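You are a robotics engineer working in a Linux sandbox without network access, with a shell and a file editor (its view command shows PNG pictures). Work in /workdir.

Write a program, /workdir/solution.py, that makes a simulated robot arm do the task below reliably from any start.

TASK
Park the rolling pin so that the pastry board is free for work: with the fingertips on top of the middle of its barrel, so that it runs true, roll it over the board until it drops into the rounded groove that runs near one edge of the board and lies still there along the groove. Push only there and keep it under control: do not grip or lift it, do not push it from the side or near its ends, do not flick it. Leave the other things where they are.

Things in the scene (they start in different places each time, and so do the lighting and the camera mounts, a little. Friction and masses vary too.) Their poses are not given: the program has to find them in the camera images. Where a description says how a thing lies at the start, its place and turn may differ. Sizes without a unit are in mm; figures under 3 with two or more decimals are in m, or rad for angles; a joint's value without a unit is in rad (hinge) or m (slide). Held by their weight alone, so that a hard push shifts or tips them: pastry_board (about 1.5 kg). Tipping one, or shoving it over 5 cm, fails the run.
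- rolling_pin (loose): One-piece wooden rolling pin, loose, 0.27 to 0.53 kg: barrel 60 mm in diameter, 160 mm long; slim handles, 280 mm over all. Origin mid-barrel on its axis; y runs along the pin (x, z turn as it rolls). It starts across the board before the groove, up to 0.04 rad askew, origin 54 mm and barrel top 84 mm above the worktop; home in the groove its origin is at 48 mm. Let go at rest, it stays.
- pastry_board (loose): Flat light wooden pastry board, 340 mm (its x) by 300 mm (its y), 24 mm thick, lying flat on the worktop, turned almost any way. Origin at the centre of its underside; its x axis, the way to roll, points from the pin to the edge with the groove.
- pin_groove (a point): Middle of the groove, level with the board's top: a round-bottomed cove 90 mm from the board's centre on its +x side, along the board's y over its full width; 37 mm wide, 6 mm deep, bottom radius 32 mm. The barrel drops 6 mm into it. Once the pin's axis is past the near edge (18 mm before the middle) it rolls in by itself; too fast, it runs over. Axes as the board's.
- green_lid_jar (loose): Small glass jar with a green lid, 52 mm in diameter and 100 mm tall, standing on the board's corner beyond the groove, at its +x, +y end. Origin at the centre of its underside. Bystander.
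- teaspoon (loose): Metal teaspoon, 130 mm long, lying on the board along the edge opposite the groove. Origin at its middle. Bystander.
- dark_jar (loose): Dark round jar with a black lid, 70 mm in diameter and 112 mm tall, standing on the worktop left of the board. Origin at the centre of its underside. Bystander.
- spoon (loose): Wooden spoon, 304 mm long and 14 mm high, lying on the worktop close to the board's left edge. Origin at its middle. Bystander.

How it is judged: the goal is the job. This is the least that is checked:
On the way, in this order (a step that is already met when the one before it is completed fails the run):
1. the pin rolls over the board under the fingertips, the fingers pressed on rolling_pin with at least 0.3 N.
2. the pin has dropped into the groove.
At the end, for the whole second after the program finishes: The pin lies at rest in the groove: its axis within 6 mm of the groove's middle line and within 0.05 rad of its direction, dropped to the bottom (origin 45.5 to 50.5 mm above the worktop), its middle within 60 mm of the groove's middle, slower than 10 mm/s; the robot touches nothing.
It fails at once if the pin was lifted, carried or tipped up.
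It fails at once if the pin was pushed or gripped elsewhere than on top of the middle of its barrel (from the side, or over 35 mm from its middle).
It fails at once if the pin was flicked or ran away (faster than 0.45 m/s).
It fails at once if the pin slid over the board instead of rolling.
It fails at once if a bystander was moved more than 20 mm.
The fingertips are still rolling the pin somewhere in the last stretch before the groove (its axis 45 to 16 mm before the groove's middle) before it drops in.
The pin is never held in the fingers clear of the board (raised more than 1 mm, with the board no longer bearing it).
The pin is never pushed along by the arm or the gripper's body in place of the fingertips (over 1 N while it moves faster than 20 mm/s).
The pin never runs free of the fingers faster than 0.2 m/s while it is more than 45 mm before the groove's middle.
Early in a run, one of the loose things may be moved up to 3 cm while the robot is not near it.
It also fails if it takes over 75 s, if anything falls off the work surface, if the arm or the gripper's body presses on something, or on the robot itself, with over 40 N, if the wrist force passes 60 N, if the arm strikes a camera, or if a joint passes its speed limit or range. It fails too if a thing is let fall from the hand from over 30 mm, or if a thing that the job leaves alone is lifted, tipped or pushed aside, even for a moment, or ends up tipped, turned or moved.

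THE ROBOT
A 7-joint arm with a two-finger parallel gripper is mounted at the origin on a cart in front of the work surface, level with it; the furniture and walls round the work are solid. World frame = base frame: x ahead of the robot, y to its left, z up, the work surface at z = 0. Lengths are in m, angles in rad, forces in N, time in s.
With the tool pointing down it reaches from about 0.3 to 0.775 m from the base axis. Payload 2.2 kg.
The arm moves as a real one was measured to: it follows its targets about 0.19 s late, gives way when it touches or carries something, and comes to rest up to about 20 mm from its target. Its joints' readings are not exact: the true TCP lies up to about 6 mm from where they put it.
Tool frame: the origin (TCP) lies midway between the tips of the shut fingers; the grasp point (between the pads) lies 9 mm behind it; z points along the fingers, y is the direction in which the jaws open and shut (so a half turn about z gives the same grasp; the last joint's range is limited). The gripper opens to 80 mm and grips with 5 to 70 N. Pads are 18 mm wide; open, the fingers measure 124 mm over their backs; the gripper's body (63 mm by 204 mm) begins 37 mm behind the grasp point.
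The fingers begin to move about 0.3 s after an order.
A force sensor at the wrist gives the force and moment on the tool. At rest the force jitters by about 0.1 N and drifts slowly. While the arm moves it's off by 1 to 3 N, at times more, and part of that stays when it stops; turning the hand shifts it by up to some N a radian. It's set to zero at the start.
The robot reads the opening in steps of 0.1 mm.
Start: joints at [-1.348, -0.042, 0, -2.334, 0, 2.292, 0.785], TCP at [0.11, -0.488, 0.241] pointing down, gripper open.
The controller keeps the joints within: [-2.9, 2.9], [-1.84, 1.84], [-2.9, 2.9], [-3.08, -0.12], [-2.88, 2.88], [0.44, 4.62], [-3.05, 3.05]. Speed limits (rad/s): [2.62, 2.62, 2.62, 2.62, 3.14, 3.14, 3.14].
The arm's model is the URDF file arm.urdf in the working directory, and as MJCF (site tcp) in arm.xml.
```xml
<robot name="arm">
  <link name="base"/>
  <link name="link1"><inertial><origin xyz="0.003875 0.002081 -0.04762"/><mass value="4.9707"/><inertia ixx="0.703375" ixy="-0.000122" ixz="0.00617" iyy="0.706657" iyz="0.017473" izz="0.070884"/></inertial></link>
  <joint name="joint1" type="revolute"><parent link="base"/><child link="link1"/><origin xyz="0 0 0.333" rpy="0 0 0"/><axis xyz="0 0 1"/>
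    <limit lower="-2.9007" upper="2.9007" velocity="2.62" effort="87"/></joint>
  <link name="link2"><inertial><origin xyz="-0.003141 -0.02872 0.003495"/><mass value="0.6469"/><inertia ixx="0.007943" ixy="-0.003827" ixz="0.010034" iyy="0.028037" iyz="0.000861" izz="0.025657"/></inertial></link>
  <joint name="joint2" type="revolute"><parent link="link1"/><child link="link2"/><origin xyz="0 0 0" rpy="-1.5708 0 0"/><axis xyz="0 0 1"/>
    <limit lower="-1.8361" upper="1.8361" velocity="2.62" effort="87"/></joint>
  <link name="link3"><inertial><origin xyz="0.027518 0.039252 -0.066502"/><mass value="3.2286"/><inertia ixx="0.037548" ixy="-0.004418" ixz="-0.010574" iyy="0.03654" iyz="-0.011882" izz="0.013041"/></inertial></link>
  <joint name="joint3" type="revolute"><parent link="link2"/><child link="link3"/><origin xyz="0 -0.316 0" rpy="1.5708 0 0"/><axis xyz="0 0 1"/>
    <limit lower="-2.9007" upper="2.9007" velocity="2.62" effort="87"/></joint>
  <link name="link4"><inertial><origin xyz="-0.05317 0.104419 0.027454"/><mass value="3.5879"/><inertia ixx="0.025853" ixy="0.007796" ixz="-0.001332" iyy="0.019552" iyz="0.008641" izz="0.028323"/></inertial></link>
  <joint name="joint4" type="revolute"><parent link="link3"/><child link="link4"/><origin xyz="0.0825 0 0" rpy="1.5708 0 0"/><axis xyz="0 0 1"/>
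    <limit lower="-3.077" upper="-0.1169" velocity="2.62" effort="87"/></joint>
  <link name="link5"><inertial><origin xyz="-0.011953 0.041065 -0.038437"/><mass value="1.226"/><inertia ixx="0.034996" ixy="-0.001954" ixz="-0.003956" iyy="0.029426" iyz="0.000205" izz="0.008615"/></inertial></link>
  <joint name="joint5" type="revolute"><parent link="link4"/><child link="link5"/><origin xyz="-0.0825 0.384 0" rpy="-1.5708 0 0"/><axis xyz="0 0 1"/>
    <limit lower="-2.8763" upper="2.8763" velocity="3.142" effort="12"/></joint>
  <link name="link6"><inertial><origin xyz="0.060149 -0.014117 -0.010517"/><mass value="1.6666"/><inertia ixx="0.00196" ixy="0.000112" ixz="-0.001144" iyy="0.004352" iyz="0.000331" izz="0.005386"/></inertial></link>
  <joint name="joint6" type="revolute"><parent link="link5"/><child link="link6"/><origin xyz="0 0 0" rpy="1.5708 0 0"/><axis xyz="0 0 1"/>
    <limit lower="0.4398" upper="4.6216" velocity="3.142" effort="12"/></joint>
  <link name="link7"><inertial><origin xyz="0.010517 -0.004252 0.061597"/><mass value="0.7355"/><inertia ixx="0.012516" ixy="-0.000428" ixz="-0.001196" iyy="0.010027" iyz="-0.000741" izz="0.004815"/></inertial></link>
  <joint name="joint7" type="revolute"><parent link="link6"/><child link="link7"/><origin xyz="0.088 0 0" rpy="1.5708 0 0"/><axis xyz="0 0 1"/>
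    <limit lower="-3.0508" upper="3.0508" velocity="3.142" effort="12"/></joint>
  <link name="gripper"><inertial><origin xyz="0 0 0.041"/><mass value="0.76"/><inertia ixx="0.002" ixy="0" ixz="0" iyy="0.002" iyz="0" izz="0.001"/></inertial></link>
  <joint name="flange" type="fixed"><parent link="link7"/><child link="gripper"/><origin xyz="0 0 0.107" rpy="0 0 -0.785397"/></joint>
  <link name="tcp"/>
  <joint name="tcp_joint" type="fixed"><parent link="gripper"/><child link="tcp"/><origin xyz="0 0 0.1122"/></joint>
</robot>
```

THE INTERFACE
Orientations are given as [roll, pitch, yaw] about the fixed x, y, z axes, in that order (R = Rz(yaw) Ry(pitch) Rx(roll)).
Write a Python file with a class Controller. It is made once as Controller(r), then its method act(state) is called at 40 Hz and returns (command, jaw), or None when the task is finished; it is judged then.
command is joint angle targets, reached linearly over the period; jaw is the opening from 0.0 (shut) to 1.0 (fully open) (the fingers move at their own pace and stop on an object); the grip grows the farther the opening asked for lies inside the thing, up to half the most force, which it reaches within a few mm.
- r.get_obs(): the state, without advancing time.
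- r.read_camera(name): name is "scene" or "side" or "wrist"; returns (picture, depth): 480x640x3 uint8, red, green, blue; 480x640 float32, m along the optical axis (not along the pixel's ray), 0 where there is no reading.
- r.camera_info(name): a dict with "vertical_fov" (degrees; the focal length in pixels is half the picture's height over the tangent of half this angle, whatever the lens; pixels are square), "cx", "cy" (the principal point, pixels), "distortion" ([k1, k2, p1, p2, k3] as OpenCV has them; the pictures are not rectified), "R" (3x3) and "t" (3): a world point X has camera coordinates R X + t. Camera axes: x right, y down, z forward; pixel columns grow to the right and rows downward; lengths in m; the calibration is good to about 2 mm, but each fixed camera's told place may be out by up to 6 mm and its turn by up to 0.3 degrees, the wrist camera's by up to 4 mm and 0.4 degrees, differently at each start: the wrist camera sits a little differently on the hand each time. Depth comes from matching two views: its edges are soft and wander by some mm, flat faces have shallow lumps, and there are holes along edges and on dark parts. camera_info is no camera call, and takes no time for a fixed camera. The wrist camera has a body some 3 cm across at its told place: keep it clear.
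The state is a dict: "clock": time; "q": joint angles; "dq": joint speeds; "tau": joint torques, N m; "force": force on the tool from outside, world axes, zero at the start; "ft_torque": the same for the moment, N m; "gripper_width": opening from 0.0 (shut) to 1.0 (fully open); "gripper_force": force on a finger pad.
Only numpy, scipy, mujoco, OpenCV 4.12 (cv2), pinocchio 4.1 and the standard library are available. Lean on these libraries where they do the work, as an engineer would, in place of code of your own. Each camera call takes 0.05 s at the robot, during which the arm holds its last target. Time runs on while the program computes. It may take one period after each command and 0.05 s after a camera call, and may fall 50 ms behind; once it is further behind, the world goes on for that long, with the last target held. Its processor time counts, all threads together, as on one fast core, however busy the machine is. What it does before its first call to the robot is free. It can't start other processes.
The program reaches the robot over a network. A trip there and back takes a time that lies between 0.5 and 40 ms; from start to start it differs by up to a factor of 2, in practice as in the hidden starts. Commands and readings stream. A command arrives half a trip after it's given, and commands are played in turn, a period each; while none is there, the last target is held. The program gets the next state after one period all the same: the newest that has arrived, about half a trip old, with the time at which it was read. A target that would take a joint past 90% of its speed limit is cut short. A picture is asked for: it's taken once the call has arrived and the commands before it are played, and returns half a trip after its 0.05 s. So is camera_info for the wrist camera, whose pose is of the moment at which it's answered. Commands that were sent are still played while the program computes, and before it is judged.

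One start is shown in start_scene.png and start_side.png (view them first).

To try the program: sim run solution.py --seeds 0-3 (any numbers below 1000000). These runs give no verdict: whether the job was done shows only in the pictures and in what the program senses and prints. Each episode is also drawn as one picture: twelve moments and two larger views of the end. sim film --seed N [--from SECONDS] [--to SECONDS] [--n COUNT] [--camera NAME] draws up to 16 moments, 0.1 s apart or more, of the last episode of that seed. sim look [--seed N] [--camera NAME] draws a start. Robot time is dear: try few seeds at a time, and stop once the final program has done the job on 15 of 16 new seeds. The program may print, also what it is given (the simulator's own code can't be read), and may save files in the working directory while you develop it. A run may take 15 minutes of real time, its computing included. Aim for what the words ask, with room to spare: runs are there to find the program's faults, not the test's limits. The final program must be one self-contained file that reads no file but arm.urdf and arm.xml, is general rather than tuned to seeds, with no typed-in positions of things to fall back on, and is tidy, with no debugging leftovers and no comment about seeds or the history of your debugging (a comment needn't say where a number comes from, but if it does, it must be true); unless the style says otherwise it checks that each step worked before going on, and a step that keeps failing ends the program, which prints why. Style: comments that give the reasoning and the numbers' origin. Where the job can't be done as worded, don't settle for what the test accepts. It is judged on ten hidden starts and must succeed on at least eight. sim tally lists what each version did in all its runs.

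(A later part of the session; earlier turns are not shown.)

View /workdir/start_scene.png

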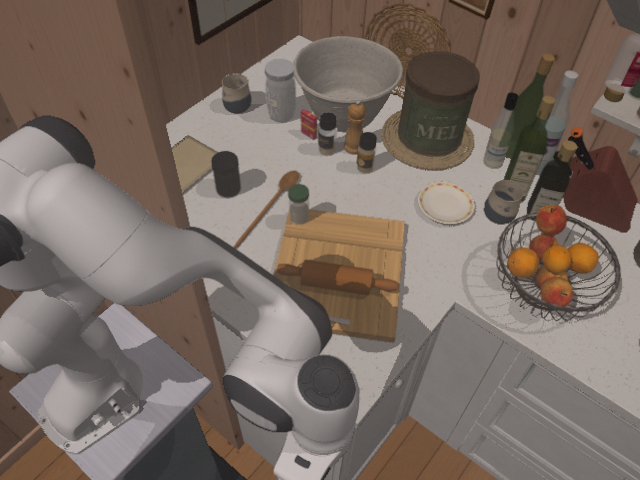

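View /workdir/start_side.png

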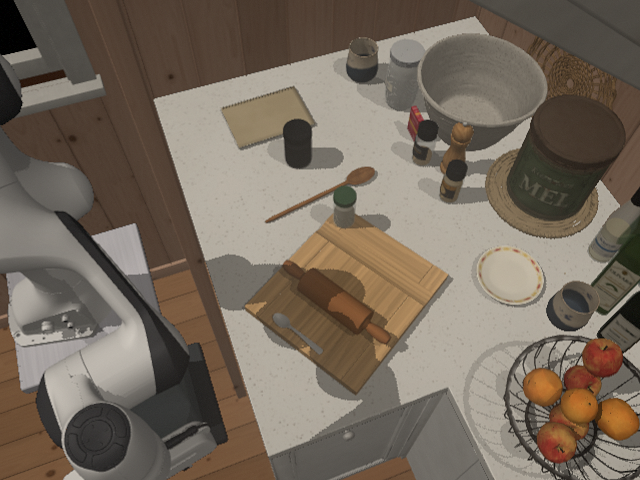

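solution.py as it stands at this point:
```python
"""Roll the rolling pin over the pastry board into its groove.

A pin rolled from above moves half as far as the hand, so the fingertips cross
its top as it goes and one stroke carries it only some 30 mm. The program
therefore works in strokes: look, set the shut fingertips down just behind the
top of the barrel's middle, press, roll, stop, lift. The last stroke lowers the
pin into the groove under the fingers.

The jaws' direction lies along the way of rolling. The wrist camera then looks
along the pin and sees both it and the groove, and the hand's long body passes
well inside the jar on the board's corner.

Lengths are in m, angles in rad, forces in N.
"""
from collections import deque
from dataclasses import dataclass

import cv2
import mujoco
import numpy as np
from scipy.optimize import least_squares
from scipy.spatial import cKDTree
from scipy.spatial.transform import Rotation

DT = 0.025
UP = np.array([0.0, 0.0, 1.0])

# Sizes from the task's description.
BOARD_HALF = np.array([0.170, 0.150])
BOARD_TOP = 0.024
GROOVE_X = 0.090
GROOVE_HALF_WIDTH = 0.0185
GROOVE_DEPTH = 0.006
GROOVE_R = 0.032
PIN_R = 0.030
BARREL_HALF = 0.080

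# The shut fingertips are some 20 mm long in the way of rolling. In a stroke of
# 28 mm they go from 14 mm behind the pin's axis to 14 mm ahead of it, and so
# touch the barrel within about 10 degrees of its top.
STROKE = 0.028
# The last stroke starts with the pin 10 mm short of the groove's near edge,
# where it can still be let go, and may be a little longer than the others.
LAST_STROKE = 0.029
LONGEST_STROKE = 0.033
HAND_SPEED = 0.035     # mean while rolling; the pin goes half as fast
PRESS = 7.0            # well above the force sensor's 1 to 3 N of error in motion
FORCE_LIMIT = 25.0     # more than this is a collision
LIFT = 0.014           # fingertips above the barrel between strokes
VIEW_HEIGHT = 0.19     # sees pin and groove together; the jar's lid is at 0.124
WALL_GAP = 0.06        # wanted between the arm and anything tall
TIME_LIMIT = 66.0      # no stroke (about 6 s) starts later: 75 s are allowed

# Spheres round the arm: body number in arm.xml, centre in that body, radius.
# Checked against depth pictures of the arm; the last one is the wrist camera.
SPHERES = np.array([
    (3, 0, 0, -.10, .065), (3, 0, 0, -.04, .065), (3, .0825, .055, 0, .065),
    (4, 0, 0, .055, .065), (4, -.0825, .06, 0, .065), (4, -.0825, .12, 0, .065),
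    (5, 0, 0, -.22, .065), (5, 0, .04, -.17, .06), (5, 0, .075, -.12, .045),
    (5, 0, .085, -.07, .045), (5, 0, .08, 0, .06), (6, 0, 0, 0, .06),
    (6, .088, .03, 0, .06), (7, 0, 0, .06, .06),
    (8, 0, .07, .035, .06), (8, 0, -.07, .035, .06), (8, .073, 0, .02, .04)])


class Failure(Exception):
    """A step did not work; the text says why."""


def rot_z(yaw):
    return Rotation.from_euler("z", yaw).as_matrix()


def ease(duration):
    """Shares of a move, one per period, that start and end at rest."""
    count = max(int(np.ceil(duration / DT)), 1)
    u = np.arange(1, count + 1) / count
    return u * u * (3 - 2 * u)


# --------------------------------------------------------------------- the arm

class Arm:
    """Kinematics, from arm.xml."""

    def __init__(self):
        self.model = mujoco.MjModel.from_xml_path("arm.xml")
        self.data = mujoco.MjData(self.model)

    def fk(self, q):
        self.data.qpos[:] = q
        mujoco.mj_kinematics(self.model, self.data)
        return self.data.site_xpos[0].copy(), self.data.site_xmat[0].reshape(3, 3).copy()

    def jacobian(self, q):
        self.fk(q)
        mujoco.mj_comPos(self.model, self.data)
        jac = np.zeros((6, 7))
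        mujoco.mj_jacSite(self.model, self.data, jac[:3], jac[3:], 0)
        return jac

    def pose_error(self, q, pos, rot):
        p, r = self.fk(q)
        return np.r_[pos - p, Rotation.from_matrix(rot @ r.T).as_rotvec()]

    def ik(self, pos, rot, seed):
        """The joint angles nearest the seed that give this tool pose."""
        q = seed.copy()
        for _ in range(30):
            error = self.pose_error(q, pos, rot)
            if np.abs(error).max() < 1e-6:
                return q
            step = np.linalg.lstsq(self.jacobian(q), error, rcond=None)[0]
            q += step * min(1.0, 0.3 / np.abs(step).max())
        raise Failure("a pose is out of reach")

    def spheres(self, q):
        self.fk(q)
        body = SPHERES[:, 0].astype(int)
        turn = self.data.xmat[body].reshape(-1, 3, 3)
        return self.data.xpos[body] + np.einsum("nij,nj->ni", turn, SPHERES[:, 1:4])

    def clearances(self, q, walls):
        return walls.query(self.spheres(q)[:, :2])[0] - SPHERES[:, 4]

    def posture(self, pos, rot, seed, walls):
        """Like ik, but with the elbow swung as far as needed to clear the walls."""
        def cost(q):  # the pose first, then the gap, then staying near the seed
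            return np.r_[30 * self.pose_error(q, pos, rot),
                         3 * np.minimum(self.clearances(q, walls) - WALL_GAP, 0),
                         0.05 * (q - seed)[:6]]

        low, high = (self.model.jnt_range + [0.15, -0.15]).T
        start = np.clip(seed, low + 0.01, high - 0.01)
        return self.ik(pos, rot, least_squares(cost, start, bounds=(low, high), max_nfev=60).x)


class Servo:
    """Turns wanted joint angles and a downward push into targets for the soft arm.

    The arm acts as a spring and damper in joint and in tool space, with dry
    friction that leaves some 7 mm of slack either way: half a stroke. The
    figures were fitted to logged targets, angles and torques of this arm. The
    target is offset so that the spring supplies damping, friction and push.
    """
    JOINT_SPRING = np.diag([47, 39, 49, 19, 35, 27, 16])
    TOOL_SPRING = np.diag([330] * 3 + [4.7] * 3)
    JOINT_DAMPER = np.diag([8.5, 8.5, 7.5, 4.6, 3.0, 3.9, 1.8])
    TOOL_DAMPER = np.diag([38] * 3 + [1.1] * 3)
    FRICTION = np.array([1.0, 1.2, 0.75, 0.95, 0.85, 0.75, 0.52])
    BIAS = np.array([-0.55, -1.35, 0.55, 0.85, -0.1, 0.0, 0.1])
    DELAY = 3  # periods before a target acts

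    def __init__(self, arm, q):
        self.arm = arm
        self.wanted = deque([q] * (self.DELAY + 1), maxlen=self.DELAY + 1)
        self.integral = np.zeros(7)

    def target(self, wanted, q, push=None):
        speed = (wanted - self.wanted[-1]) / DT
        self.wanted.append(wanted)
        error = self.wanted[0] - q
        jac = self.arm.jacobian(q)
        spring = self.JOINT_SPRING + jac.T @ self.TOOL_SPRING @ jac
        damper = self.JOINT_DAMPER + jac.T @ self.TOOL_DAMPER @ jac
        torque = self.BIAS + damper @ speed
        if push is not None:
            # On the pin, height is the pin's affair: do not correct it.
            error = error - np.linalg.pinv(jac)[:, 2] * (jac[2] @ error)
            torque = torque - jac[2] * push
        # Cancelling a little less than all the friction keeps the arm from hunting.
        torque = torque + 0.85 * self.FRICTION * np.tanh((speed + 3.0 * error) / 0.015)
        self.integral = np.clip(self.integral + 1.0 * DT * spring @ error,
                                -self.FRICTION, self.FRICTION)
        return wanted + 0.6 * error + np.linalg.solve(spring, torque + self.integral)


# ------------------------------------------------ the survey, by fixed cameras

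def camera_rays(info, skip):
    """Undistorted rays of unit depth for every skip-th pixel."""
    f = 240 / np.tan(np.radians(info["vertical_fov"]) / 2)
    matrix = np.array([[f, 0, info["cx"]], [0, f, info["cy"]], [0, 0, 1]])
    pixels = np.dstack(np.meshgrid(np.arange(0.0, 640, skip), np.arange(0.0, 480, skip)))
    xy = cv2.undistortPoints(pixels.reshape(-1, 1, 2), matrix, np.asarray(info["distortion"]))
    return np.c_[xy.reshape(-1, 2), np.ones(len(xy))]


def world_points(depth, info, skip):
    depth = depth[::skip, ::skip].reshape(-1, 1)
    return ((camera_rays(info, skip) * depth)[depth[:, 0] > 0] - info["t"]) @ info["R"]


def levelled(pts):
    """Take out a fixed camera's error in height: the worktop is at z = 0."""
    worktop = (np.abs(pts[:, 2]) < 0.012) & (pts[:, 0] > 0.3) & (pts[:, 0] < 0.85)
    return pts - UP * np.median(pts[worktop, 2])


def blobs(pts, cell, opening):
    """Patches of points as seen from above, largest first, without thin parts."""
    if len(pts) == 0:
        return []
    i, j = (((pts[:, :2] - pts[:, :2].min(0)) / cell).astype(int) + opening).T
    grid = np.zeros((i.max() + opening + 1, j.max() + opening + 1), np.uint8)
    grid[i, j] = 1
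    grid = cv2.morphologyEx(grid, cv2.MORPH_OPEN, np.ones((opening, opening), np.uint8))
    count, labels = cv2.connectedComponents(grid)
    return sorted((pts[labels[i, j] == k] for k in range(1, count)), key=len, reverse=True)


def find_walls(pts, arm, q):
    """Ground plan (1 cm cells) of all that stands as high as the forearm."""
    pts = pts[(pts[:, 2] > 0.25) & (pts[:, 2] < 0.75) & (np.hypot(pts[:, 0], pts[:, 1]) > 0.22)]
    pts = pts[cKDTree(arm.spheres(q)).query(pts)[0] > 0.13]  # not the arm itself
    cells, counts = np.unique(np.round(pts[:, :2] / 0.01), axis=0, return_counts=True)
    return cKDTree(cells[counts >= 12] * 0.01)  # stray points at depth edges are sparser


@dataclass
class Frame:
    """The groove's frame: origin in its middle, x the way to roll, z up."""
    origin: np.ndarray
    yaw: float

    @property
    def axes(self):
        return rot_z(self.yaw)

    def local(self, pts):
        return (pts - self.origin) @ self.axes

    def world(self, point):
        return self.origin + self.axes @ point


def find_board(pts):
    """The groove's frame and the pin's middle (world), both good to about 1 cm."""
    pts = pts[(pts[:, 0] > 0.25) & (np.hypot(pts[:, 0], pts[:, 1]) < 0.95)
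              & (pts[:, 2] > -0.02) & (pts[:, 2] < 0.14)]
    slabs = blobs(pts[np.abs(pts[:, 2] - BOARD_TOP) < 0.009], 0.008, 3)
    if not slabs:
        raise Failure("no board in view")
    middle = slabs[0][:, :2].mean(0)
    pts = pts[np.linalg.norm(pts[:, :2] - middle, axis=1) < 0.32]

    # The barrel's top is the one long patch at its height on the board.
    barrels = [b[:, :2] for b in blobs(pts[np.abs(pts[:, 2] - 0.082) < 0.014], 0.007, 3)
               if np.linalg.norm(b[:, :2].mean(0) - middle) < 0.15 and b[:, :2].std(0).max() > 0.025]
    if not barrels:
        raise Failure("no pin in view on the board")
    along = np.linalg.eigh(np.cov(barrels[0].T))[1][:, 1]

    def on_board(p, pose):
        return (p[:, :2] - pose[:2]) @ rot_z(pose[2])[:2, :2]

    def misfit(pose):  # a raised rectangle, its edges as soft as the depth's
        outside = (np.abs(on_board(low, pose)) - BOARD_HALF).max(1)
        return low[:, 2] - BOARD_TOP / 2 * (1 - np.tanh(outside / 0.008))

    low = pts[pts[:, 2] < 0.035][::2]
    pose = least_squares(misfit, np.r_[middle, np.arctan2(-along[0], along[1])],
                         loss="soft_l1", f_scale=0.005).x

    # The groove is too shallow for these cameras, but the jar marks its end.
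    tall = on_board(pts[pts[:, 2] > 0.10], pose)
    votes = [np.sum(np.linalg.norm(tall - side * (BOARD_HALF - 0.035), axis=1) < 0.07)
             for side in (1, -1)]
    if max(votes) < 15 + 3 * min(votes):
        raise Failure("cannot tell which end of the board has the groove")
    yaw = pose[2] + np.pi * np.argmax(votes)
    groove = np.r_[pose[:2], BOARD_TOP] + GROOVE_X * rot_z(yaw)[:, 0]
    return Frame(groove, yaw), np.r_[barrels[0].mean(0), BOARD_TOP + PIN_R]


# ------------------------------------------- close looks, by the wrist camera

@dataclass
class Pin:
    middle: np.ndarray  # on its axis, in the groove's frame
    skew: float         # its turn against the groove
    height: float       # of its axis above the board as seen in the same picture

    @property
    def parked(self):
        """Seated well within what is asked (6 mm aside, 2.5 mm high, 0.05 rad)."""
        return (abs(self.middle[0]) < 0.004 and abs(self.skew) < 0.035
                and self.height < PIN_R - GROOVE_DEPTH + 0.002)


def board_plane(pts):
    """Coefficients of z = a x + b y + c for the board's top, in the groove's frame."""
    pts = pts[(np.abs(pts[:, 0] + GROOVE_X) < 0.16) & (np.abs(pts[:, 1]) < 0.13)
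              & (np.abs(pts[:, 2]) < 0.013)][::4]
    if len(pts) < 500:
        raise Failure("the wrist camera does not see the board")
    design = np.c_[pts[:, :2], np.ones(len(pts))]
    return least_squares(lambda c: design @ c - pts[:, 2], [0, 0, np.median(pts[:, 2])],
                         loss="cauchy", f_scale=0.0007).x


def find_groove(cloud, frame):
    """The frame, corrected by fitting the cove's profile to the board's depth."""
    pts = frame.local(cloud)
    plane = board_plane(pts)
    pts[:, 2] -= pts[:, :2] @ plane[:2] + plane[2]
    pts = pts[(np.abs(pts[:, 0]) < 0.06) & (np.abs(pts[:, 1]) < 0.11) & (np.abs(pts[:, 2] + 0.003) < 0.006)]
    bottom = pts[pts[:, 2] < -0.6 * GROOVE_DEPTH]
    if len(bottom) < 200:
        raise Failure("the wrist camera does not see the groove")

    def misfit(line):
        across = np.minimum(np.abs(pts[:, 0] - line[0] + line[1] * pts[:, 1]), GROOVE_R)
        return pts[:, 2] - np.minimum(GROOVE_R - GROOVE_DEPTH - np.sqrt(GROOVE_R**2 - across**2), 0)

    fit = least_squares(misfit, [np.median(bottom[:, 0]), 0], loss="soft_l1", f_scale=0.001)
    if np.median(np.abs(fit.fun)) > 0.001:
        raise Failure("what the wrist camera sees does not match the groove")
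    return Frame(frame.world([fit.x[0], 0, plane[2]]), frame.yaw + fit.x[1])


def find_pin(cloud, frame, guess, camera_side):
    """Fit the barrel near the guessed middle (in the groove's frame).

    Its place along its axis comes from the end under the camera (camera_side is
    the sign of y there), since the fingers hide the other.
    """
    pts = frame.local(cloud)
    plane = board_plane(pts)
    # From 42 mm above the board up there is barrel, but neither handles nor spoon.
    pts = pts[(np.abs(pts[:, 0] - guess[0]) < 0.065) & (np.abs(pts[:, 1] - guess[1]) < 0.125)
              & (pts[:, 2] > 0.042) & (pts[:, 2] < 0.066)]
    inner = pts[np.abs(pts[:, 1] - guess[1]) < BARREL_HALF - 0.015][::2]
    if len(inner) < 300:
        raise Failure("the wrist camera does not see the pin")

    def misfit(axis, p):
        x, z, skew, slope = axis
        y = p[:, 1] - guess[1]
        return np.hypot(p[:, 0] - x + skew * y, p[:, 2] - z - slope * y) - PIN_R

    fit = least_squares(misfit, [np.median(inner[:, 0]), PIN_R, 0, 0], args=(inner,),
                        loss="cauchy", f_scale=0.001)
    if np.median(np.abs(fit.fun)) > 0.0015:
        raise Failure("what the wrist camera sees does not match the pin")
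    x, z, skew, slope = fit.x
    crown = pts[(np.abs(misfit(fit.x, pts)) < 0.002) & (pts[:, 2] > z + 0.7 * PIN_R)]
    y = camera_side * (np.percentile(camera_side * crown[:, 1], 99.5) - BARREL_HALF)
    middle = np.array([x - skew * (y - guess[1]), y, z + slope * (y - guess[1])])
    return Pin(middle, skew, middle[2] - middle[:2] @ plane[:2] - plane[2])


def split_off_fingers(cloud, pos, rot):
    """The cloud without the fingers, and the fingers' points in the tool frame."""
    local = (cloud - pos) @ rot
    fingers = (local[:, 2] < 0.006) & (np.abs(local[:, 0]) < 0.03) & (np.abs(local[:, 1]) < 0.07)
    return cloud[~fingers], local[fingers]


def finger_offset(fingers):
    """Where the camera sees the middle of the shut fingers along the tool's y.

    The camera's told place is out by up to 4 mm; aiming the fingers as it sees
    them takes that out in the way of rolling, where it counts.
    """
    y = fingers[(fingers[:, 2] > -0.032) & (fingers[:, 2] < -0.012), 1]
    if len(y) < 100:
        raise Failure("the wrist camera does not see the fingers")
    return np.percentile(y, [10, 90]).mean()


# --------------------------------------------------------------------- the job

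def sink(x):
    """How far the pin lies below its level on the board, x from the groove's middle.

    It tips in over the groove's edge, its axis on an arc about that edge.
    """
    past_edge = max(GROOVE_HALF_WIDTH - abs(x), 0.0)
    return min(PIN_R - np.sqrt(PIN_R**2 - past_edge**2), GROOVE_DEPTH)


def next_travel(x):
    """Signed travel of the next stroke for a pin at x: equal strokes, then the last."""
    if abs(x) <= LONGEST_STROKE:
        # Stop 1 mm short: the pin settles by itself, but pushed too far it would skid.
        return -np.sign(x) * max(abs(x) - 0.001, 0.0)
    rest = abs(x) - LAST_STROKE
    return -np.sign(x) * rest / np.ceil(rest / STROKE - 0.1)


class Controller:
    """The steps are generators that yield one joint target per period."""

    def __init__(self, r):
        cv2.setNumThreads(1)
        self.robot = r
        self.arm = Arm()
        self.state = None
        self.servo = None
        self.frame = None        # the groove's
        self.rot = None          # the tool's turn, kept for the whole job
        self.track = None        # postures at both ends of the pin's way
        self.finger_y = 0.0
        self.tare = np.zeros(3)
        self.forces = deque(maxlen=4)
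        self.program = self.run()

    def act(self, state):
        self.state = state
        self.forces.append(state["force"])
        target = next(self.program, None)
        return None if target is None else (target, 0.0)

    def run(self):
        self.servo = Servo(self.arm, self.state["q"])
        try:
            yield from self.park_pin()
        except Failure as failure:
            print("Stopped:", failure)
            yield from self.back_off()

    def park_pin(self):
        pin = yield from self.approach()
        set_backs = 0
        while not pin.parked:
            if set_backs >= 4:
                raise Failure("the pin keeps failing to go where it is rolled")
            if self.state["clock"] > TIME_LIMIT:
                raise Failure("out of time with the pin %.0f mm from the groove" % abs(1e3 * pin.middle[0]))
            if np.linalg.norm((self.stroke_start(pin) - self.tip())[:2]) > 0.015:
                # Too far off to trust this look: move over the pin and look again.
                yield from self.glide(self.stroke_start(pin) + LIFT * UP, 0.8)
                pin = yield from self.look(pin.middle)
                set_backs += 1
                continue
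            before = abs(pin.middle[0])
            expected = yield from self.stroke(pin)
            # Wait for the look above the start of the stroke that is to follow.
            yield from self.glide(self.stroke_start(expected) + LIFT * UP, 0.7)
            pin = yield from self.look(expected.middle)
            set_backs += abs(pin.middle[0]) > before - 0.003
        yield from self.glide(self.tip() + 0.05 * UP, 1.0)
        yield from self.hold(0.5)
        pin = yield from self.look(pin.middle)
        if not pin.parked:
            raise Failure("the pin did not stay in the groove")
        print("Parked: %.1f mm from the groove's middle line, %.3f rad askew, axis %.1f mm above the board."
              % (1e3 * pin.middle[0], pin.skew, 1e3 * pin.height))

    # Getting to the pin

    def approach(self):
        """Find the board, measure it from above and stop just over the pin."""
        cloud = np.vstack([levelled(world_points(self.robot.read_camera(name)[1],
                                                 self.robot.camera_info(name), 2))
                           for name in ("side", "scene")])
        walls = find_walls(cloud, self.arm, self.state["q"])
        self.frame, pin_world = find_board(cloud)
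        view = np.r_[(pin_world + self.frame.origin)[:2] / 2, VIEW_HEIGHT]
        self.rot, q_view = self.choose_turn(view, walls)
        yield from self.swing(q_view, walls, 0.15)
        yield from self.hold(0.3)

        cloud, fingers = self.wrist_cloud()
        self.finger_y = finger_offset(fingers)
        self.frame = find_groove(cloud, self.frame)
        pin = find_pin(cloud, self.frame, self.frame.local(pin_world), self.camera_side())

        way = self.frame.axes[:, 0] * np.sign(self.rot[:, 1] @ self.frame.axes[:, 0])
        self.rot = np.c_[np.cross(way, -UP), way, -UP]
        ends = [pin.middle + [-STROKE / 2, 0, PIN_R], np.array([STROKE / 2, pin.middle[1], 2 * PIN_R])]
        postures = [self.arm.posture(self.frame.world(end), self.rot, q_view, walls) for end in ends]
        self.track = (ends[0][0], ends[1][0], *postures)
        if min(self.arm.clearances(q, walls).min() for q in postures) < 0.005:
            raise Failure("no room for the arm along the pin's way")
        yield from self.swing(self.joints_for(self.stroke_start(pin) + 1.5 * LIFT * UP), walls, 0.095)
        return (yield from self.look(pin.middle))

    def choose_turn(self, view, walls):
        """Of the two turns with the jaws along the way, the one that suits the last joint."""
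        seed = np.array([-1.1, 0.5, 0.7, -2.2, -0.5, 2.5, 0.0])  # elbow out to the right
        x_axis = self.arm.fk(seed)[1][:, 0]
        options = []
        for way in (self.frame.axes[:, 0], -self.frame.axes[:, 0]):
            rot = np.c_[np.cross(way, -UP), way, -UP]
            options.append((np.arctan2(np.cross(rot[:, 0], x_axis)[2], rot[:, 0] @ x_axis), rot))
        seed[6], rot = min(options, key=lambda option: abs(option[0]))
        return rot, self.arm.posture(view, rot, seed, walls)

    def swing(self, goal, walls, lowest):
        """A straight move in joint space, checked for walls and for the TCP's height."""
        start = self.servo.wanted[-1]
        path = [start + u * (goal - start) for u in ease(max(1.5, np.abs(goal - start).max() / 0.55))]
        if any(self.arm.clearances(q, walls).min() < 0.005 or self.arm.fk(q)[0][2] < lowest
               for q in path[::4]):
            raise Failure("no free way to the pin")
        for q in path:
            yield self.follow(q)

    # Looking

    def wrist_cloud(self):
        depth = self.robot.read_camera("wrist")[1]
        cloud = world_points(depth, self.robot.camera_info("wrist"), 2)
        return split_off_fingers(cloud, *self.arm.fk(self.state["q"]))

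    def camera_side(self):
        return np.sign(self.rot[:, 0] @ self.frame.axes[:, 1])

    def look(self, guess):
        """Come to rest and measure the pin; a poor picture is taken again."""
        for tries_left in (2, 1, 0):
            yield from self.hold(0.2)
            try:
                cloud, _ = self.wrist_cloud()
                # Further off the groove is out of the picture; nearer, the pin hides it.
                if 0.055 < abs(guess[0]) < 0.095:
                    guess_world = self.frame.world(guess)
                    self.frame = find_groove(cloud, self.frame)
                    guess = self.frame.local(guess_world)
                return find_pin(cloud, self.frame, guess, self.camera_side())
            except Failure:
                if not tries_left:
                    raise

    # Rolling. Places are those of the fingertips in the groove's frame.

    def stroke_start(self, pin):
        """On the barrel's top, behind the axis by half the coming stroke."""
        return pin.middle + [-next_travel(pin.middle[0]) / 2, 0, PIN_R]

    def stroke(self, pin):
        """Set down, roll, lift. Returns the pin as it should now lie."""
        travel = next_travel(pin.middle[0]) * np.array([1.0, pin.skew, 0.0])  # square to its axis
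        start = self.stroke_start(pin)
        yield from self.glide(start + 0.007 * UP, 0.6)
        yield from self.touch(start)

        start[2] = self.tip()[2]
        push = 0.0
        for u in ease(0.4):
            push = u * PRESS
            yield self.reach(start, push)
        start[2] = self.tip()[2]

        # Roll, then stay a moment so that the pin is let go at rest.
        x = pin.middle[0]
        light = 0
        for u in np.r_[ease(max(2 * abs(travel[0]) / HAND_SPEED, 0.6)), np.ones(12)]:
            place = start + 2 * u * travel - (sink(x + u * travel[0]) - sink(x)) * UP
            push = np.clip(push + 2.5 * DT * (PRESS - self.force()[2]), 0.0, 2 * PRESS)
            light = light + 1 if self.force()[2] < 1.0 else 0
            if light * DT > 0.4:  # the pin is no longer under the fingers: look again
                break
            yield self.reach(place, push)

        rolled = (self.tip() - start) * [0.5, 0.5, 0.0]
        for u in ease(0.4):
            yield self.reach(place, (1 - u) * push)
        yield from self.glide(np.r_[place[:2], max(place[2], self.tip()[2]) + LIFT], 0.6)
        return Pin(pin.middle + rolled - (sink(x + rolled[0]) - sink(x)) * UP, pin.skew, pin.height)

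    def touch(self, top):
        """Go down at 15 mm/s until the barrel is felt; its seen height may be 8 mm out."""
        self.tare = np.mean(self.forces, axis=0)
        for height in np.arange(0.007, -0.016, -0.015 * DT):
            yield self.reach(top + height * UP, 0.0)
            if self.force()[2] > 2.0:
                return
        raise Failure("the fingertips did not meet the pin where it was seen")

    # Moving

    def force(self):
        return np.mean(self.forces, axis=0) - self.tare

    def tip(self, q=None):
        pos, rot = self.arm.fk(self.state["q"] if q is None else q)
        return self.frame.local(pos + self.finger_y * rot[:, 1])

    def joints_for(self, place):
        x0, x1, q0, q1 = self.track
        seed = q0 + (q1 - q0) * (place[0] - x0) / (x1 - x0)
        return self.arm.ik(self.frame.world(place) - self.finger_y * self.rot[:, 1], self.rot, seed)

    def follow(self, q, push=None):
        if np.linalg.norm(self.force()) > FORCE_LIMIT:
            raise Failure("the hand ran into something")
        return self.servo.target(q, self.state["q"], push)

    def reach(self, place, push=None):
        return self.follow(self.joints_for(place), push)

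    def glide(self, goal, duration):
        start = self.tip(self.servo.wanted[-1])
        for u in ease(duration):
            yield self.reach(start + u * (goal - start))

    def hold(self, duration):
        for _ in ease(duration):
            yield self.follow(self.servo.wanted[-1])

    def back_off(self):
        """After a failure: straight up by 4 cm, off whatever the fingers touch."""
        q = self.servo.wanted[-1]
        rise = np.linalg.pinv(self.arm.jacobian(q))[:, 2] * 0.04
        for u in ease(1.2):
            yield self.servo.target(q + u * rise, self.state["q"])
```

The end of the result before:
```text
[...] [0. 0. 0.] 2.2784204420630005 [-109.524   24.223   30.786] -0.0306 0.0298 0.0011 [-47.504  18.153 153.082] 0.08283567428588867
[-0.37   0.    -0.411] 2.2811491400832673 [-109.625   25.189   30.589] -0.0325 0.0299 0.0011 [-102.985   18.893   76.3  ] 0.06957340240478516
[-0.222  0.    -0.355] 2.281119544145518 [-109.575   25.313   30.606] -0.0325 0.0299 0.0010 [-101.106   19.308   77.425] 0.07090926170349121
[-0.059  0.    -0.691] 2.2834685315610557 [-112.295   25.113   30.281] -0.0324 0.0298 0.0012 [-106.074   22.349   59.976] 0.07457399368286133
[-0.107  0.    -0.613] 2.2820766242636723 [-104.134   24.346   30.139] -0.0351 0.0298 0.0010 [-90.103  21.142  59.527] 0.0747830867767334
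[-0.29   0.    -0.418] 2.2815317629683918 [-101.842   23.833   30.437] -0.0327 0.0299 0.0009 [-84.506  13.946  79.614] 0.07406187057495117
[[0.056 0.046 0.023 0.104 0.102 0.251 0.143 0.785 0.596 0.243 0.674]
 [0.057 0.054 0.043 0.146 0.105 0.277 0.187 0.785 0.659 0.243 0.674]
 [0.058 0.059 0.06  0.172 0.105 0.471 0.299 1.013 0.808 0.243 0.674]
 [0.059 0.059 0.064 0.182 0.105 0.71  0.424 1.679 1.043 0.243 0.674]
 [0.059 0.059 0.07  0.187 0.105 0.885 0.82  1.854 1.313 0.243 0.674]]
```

```bash
cd /workdir; python - <<'E'
s=open('solution.py').read()
a=s.index('    def swing(');b=s.index('    # Looking')
s=s[:a]+'''    def swing(self, goal, walls):
        """A move in joint space, bent so that the TCP comes down evenly and never dips."""
        start = self.servo.wanted[-1]
        z_start, z_goal = self.arm.fk(start)[0][2], self.arm.fk(goal)[0][2]
        path = []
        for u in ease(max(1.5, np.abs(goal - start).max() / 0.55)):
            q = start + u * (goal - start)
            pos, rot = self.arm.fk(q)
            pos[2] = z_start + u * (z_goal - z_start)
            path.append(self.arm.ik(pos, rot, q))
        if min(self.arm.clearances(q, walls).min() for q in path) < 0.005:
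            raise Failure("no free way to the pin")
        for q in path:
            yield self.follow(q)

'''+s[b:]
s=s.replace('walls, 0.15)','walls)').replace('walls, 0.095)','walls)')
open('solution.py','w').write(s)
E
cat > go.sh <<'E'
cat solution.py devtail.py > dev.py; sim run dev.py --seeds $1
E
cat > lg.py <<'E'
import pickle,glob,sys,numpy as np
np.set_printoptions(precision=1,suppress=True,linewidth=200,sign=' ')
log,pics=pickle.load(open(sorted(glob.glob('d/r_*'))[int(sys.argv[1])],'rb'))
for l in log[::int(sys.argv[4])]:
    t=l['st']['clock']
    if float(sys.argv[2])<t<float(sys.argv[3]):print('%.2f'%t,l['ref']*1e3,(l['tip']-l['ref'])*1e3,l['f'],l['push'] and round(l['push'],1),l['rot']*1e3)
E
sh go.sh 2-2
```

```text
seed 2: ran (29.98 s, 0.61 s of it while the program computed)
  peaks (forces smoothed over 0.04 s; joint_speed as a share of its limit): {'wrist_N': 10.58, 'joint_speed': 0.34}
  printed:
    t4.6 exp [-109.4   24.4   30.8] pin [-109.3   26.3   31.2] skew -0.035 h 29.9 fr [ 458.3 -191.8   27.2] 2.282 fy 1.4
        stroke d0 [-12.9   0.4  28.6] dend 14.0 yrange [-2.6  0.6] Fz [ 4.5  6.9 10.1] Fxy [0.7 1.3] vmax 61
    t10.1 exp [-82.   25.   31.2] pin [-82.7  24.9  30.5] skew -0.034 h 29.9 fr [ 457.1 -190.5   25.8] 2.282 fy 1.4
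        stroke d0 [-12.7   0.9  30.5] dend 14.3 yrange [-2.3  1. ] Fz [ 4.6  6.5 10.4] Fxy [1.2 1.4] vmax 59
    t15.5 exp [-55.1  23.7  30.5] pin [-56.1  23.3  30.3] skew -0.032 h 29.9 fr [ 456.9 -190.3   25.9] 2.280 fy 1.4
        stroke d0 [-12.9   0.9  30.3] dend 14.4 yrange [-2.4  1.1] Fz [4.5 7.  9.3] Fxy [0.9 1.8] vmax 62
    t21.1 exp [-28.1  22.1  30.3] pin [-29.   22.   30.1] skew -0.032 h 29.9 fr [ 456.9 -190.3   25.9] 2.280 fy 1.4
        stroke d0 [-13.8   0.9  30.3] dend 14.7 yrange [-2.2  1. ] Fz [3.6 7.2 9.1] Fxy [3.3 1.1] vmax 64
    t26.6 exp [-0.2 20.9 24.1] pin [-0.8 20.5 24.1] skew 0.001 h 23.8 fr [ 456.9 -190.3   25.9] 2.280 fy 1.4
    t28.4 exp [-0.8 20.5 24.1] pin [-1.6 20.3 24.8] skew 0.002 h 23.8 fr [ 456.9 -190.3   25.9] 2.280 fy 1.4
    Parked: -1.6 mm from the groove's middle line, 0.002 rad askew, axis 23.8 mm above the board.
seed 2 drawn, picture: /workdir/pics/film_4_2.png
1 run
```

```bash
cd /workdir; python lg.py -1 15.4 27 4
```

View /workdir/pics/film_4_2.png

```text
15.49 [-68.1  23.7  74.5] [-2.6 -0.9  0.3] [-0.2 -0.   0.5] None [ 0.9  0.2  2.9]
15.76 [-68.3  23.6  74.4] [ 1.9 -0.7 -1.5] [ 0.2 -0.   0.1] None [-4.5 -4.3  0.2]
15.86 [-68.4  23.6  73.9] [ 1.8 -0.6 -0.9] [ 0.2 -0.   0.1] None [-4.5 -3.6  0.5]
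15.96 [-68.6  23.5  72.5] [ 1.4 -0.3  0.5] [ 0.3 -0.4  0.3] None [-3.4 -2.5  0.5]
16.06 [-69.   23.5  70.8] [ 0.4  1.   1.4] [ 0.1 -0.   0.4] None [-0.6 -2.   1.2]
16.16 [-69.3  23.4  69.1] [-0.2  1.9  1.3] [ 0.3  0.2  0.2] None [ 1.2 -2.3  0.8]
16.26 [-69.5  23.3  67.8] [-0.   1.7  0.3] [-0.1  0.1  0.1] None [ 0.2 -2.9 -1.4]
16.36 [-69.6  23.3  67.3] [ 0.7  0.8 -1. ] [ 0.1 -0.1 -0. ] 0.0 [-2.2 -3.5 -3.6]
16.46 [-69.6  23.3  66.2] [ 1.   0.5 -0.3] [ 0.3 -0.  -0.2] 0.0 [-3.1 -3.6 -3.7]
16.56 [-69.6  23.3  64.7] [ 0.4  0.5  0.7] [ 0.1  0.   0.2] 0.0 [-0.6 -1.4 -2.7]
16.66 [-69.6  23.3  63.2] [ 0.3  0.8  0.9] [ 0.3  0.   0.1] 0.0 [ 0.6 -1.  -1.9]
16.76 [-69.6  23.3  61.7] [ 0.7  1.   0.7] [ 0.3  0.3  0. ] 0.0 [-0.2 -2.4 -1.9]
16.86 [-69.6  23.3  60.2] [ 0.8  1.   0.6] [ 0.3  0.3  0.4] 0.0 [-1. -3. -2.]
16.96 [-69.6  23.3  58.7] [-0.7  1.1  2.1] [ 0.3  0.8  2.9] 0.6 [ 1.7 -0.9 -1.5]
17.06 [-69.6  23.3  60.7] [-1.4  0.9  0.4] [-0.2  0.7  2. ] 2.8 [ 3.1  1.  -1.4]
17.16 [-69.6  23.3  60.7] [-1.3  0.7  0.4] [ 0.4 -0.1 -0. ] 5.4 [ 3.   1.  -1.7]
17.26 [-69.6  23.3  60.7] [-0.6  0.7 -0. ] [ 0.4  0.6  1.8] 6.9 [ 2.2  0.  -2.3]
17.36 [-69.6  23.3  60.7] [-0.6  0.7 -0. ] [ 0.4  1.   4.5] 7.5 [ 2.2 -0.  -2.3]
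17.46 [-68.9  23.2  60.7] [-1.2  0.8 -0.1] [ 0.2  0.7  5.3] 8.0 [ 2.1 -0.2 -2.3]
17.56 [-67.1  23.2  60.7] [-2.   0.8 -0.3] [ 0.1  0.7  8.7] 7.9 [ 0.7 -0.7 -1.7]
17.66 [-64.3  23.1  60.7] [-2.2  0.7 -0.4] [-0.   1.1  9.3] 7.4 [-1.5 -0.8 -1.5]
17.76 [-60.6  23.   60.7] [-1.9  0.5 -0.9] [-0.3  1.3  7.9] 7.1 [-2.2  1.6 -2. ]
17.86 [-56.3  22.8  60.7] [-2.3  0.5 -0.5] [-0.3  0.8  7.9] 6.8 [-1.2  5.  -1.7]
17.96 [-51.5  22.7  60.7] [-1.8  0.4 -0.3] [-0.3  1.   7.7] 6.6 [-0.9  4.2 -1.5]
18.06 [-46.4  22.5  60.7] [-1.   0.2 -0.2] [-0.1  1.   7.5] 6.4 [-0.7  1.4 -1.9]
18.16 [-41.2  22.4  60.7] [-0.1  0.  -0.3] [ 0.2  0.6  6.7] 6.4 [-0.4 -0.6 -2.3]
18.26 [-36.   22.2  60.7] [ 0.4 -0.1 -0.5] [ 0.   0.4  6.3] 6.6 [-0.7  0.2 -2.3]
18.36 [-31.1  22.   60.7] [ 0.8 -0.3 -1. ] [ 0.4  0.2  6.1] 6.8 [-2.   1.5 -2.2]
18.46 [-26.5  21.9  60.7] [ 0.2 -0.3 -0.5] [-0.1 -0.2  6.1] 7.0 [-1.4  2.5 -1.9]
18.56 [-22.5  21.7  60.7] [-0.  -0.4 -0.4] [ 0.2  0.1  6.6] 7.2 [-0.9  1.9 -1.8]
18.66 [-19.2  21.6  60.7] [ 0.4 -0.5 -0.5] [ 0.2  0.2  7. ] 7.2 [-0.8  0.6 -1.9]
18.76 [-16.9  21.6  60.7] [ 1.3 -0.6 -0.6] [ 0.5 -0.1  7.2] 7.2 [-0.7 -1.  -2. ]
18.86 [-15.6  21.5  60.7] [ 2.1 -0.7 -0.7] [ 0.8 -0.1  7.4] 7.1 [-0.9 -1.9 -1.7]
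18.96 [-15.5  21.5  60.7] [ 2.1 -0.7 -0.7] [ 0.8 -0.3  7.6] 7.0 [-1.2 -2.1 -1.4]
19.06 [-15.5  21.5  60.7] [ 1.8 -0.6 -0.6] [ 0.6 -1.   5.6] 7.1 [-0.9 -1.7 -0.9]
19.16 [-15.5  21.5  60.7] [ 1.7 -0.6 -0.6] [ 0.4 -1.5  4.8] 7.4 [-0.8 -1.7 -0.9]
19.26 [-15.5  21.5  60.7] [ 1.7 -0.5 -0.6] [ 0.4 -1.5  4.8] 5.7 [-0.8 -1.7 -0.9]
19.36 [-15.5  21.5  60.7] [ 1.7 -0.5 -0.6] [ 0.5 -1.6  4.8] 3.0 [-0.8 -1.7 -0.9]
19.46 [-15.5  21.5  60.7] [ 1.4 -0.5 -0.5] [ 0.4 -1.8  3.5] 0.7 [-0.6 -1.3 -0.6]
19.56 [-15.5  21.5  60.7] [ 1.  -0.5 -0.3] [ 0.3 -1.1  1. ] None [-0.2 -0.8 -0.2]
19.66 [-15.5  21.5  60.9] [ 0.7 -0.5 -0.4] [ 0.3  0.  -0. ] None [ 0.1 -0.3  0.1]
19.76 [-15.5  21.5  62.9] [ 0.5 -0.6 -2. ] [ 0.3  0.2 -0.2] None [ 0.7  0.1 -0. ]
19.86 [-15.5  21.5  65.9] [-0.2 -1.5 -2.5] [ 0.3  0.2 -0.5] None [ 1.5  3.5  1.4]
19.96 [-15.5  21.5  69.4] [-0.9 -2.4 -1.2] [ 0.5  0.  -0.4] None [ 2.   5.4  2.9]
20.06 [-15.5  21.5  72.5] [-1.2 -2.3  0.9] [ 0.1  0.1  0.2] None [ 3.8  4.8  2.5]
20.16 [-15.5  21.5  74.4] [-1.2 -1.4  2.5] [ 0.2  0.   0.3] None [ 6.9  3.6  1.8]
20.26 [-15.9  21.5  74.7] [-0.9 -0.6  3.4] [ 0.4 -0.   0.3] None [ 9.1  2.8  2.2]
20.36 [-18.6  21.6  74.6] [ 1.3  0.6  2.2] [ 0.6 -0.1  0.1] None [ 8.   0.7  5.2]
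20.46 [-23.1  21.7  74.6] [ 2.6  1.8  0.3] [ 0.8  0.1 -0.1] None [ 4.7 -1.4  7.6]
20.56 [-28.6  21.8  74.5] [ 1.9  1.8 -0.7] [ 0.7  0.1 -0.3] None [ 2.  -1.8  7.1]
20.66 [-34.1  21.9  74.4] [ 0.   0.8 -0.5] [ 0.5 -0.2 -0.2] None [ 0.8 -1.4  5.8]
20.76 [-38.6  22.   74.3] [-1.8 -0.3  0.2] [ 0.1 -0.4 -0. ] None [ 0.9 -0.2  5. ]
20.86 [-41.3  22.1  74.3] [-3.1 -0.9  0.7] [-0.  0. -0.] None [ 1.5  1.5  4.6]
20.96 [-41.7  22.1  74.3] [-3.6 -0.9  0.8] [-0.2  0.   0.3] None [ 1.9  1.7  3.5]
21.06 [-41.7  22.1  74.3] [-1.3 -1.  -0.1] [ 0.  -0.2  0.3] None [-0.4 -0.6  1.5]
21.27 [-41.7  22.1  74.1] [ 1.9 -0.6 -1.2] [ 0.5  0.1 -0. ] None [-4.  -3.9 -0.2]
21.37 [-41.9  22.1  73.2] [ 1.9 -0.4 -0.2] [ 0.4  0.   0.1] None [-3.6 -3.7  0.1]
21.47 [-42.2  22.1  71.6] [ 0.8  0.5  1.3] [ 0.4 -0.   0.1] None [-1.3 -2.6  0.8]
21.57 [-42.6  22.   69.8] [-0.4  1.8  1.7] [ 0.1  0.1  0.2] None [ 1.2 -1.7  1.3]
21.67 [-42.9  22.   68.2] [-0.6  2.1  0.8] [ 0.2  0.4  0.2] None [ 0.9 -2.  -0.4]
21.77 [-43.   22.   67.2] [ 0.2  1.4 -0.6] [ 0.  0.  0.] 0.0 [-1.4 -3.  -2.5]
21.87 [-43.1  22.   66.7] [ 1.   0.5 -1.2] [-0.1 -0.4 -0.5] 0.0 [-3.5 -3.5 -3.4]
21.97 [-43.1  22.   65.2] [ 0.6  0.5  0.1] [-0.1 -0.2  0. ] 0.0 [-2.3 -2.1 -2.9]
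22.07 [-43.1  22.   63.7] [ 0.2  0.8  0.6] [-0.3 -0.2 -0. ] 0.0 [-0.  -0.7 -1.8]
22.17 [-43.1  22.   62.2] [ 0.4  1.1  0.6] [-0.1 -0.2  0. ] 0.0 [ 0.3 -1.6 -1.5]
22.27 [-43.1  22.   60.7] [ 0.7  1.   0.5] [ 0.  -0.3 -0.1] 0.0 [-0.3 -3.  -1.7]
22.37 [-43.1  22.   59.2] [-0.2  1.   1.3] [ 0.3  0.4  2.7] 0.3 [ 1.  -2.  -1.7]
22.47 [-43.1  22.   60.4] [-1.5  0.9  0.3] [-0.4  0.6  1.9] 2.2 [ 3.   0.5 -1.2]
22.57 [-43.1  22.   60.4] [-1.4  0.7  0.5] [ 0.1 -0.2 -0. ] 4.8 [ 2.8  0.8 -1.5]
22.67 [-43.1  22.   60.4] [-0.7  0.7  0.1] [-0.1  0.1  1.1] 6.7 [ 2.2 -0.  -2.1]
22.77 [-43.1  22.   60.4] [-0.6  0.7  0.1] [ 0.1  0.7  4.1] 7.4 [ 2.1 -0.1 -2.1]
22.87 [-42.7  22.   60.5] [-1.   0.7 -0. ] [ 0.   0.4  4.5] 8.0 [ 2.1 -0.2 -2.1]
22.97 [-41.3  21.9  60.5] [-1.7  0.8 -0.2] [-0.1  0.5  7.9] 8.2 [ 1.3 -0.8 -1.7]
23.07 [-38.8  21.9  60.5] [-2.1  0.8 -0.3] [-0.   0.7  8.7] 7.8 [-0.7 -1.2 -1.3]
23.17 [-35.5  21.7  60.5] [-1.9  0.6 -0.4] [-0.3  0.7  7.7] 7.4 [-1.7  0.1 -1.8]
23.27 [-31.5  21.6  60.5] [-1.8  0.5 -0.6] [-0.7  0.6  8.3] 7.2 [-1.5  3.4 -2. ]
23.37 [-27.   21.5  60.5] [-1.9  0.4 -0.4] [-0.5  0.5  8.1] 6.9 [-1.1  4.5 -1.7]
23.47 [-22.1  21.3  60.5] [-1.4  0.3 -0.2] [-0.3  0.5  7.6] 6.7 [-0.8  2.6 -1.8]
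23.57 [-17.   21.2  60.4] [-0.6  0.2 -0.2] [-0.   0.6  7.1] 6.7 [-0.5 -0.1 -2.2]
23.67 [-11.8  21.   60. ] [ 0.6  0.2 -0.5] [ 0.6  0.6  6.9] 6.7 [-0.9 -1.8 -2.3]
23.77 [-6.7 20.8 59.5] [ 1.8  0.2 -1. ] [ 1.3  0.6  6.7] 6.7 [-3.  -1.6 -1.8]
23.87 [-1.9 20.7 58.7] [ 1.9  0.2 -0.9] [ 1.8  0.9  8.2] 6.7 [-3.8  0.2 -0.6]
23.97 [  2.5  20.5  57.9] [ 1.3  0.3 -0.6] [ 1.8  0.6  7.6] 6.4 [-3.4  1.3  0.7]
24.07 [  6.3  20.4  56.9] [ 1.8  0.2 -0.7] [ 2.6  1.1  8.2] 6.1 [-3.  -0.9  0.7]
24.17 [  9.4  20.3  56. ] [ 3.2  0.1 -1.1] [ 3.3  0.4  7.8] 5.9 [-3.1 -4.1  0. ]
24.27 [ 11.7  20.3  55.3] [ 3.7 -0.4 -1.5] [ 1.6 -0.4  4.8] 6.1 [-2.4 -3.3 -1. ]
24.37 [ 12.9  20.2  54.9] [ 2.4 -0.4 -1.2] [ 1.6  0.5  7.3] 6.3 [ 0.3 -1.4 -0.4]
24.47 [ 13.   20.2  54.8] [ 2.  -0.3 -1. ] [ 1.3 -0.2  6.1] 6.4 [ 0.8 -1.  -0.1]
24.57 [ 13.   20.2  54.8] [ 1.5 -0.3 -0.9] [ 0.8 -0.9  3.6] 7.0 [ 1.  -0.4  0.4]
24.67 [ 13.   20.2  54.8] [ 1.6 -0.4 -0.9] [ 1.2 -0.4  4.4] 7.5 [ 0.7 -0.4  0.5]
24.77 [ 13.   20.2  54.8] [ 1.6 -0.3 -0.9] [ 1.3 -0.6  4.6] 5.9 [ 0.7 -0.4  0.5]
24.87 [ 13.   20.2  54.8] [ 1.6 -0.3 -0.9] [ 1.4 -0.7  4.7] 3.1 [ 0.7 -0.4  0.5]
24.97 [ 13.   20.2  54.8] [ 1.4 -0.3 -0.9] [ 1.6 -0.9  4.2] 0.7 [ 0.9 -0.2  0.7]
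25.07 [ 13.   20.2  54.8] [ 0.9 -0.3 -0.6] [ 1.9 -1.2  2.8] None [ 1.3  0.4  1.1]
25.17 [ 13.   20.2  55.1] [-0.1 -0.3 -0.5] [ 0.7 -0.7  0.4] None [ 2.1  1.6  2. ]
25.27 [ 13.   20.2  57. ] [-0.8 -0.8 -1.5] [-0.2 -0.3 -0.6] None [ 2.8  3.6  1.9]
25.37 [ 13.   20.2  60.1] [-0.9 -2.1 -1.9] [ 0.2 -0.1 -0.9] None [ 2.8  4.9  0.9]
25.47 [ 13.   20.2  63.6] [-1.  -3.  -0.8] [ 0.2 -0.3 -0.6] None [ 2.1  4.8  0.2]
25.57 [ 13.   20.2  66.6] [-1.2 -2.7  0.8] [ 0.1 -0.2  0.1] None [ 2.9  4.6 -0.1]
25.67 [ 13.   20.2  68.6] [-1.5 -1.5  2.2] [ 0.1 -0.3  0.2] None [ 5.7  4.4  0.1]
25.77 [ 12.8  20.2  68.8] [-1.5 -0.5  2.9] [ 0.1 -0.1  0.2] None [ 8.2  3.4  0.9]
25.87 [ 11.5  20.3  68.7] [-0.3  0.5  2.1] [ 0.3 -0.6  0. ] None [ 7.9  1.5  3.1]
25.97 [  9.2  20.4  68.6] [ 0.5  1.5  0.5] [ 0.2 -0.2 -0.4] None [ 5.2 -0.8  6.4]
26.07 [  6.4  20.6  68.5] [ 0.1  1.3 -0.3] [ 0.3 -0.1 -0.3] None [ 1.7 -0.2  6.8]
26.17 [  3.6  20.7  68.3] [-1.   0.3 -0.1] [-0.  -0.  -0.3] None [-0.1  2.4  5.6]
26.27 [  1.3  20.8  68.2] [-1.9 -0.5  0.5] [ 0.  -0.1 -0.4] None [ 0.8  3.7  4.1]
26.37 [-0.  20.9 68.1] [-2.2 -1.   0.9] [-0.  -0.1 -0.4] None [ 2.3  3.4  2.5]
26.47 [-0.2 20.9 68.1] [-2.3 -1.1  0.9] [-0.  -0.2 -0.3] None [ 2.6  3.4  1.7]
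26.57 [-0.2 20.9 68.1] [-1.4 -1.1  0.5] [-0.1 -0.1 -0.3] None [ 1.9  2.3  1. ]
26.77 [-0.2 20.9 68.4] [-0.1 -1.2 -0.5] [ 0.1 -0.  -0.3] None [ 0.7  0.5 -0.3]
26.88 [-0.3 20.9 71.1] [-0.2 -1.3 -2.6] [-0.   0.  -0.6] None [ 0.5  1.5 -0.4]
26.98 [-0.4 20.7 76. ] [-0.  -1.7 -3.7] [ 0.1  0.1 -1. ] None [-1.8  2.1 -1.2]
```

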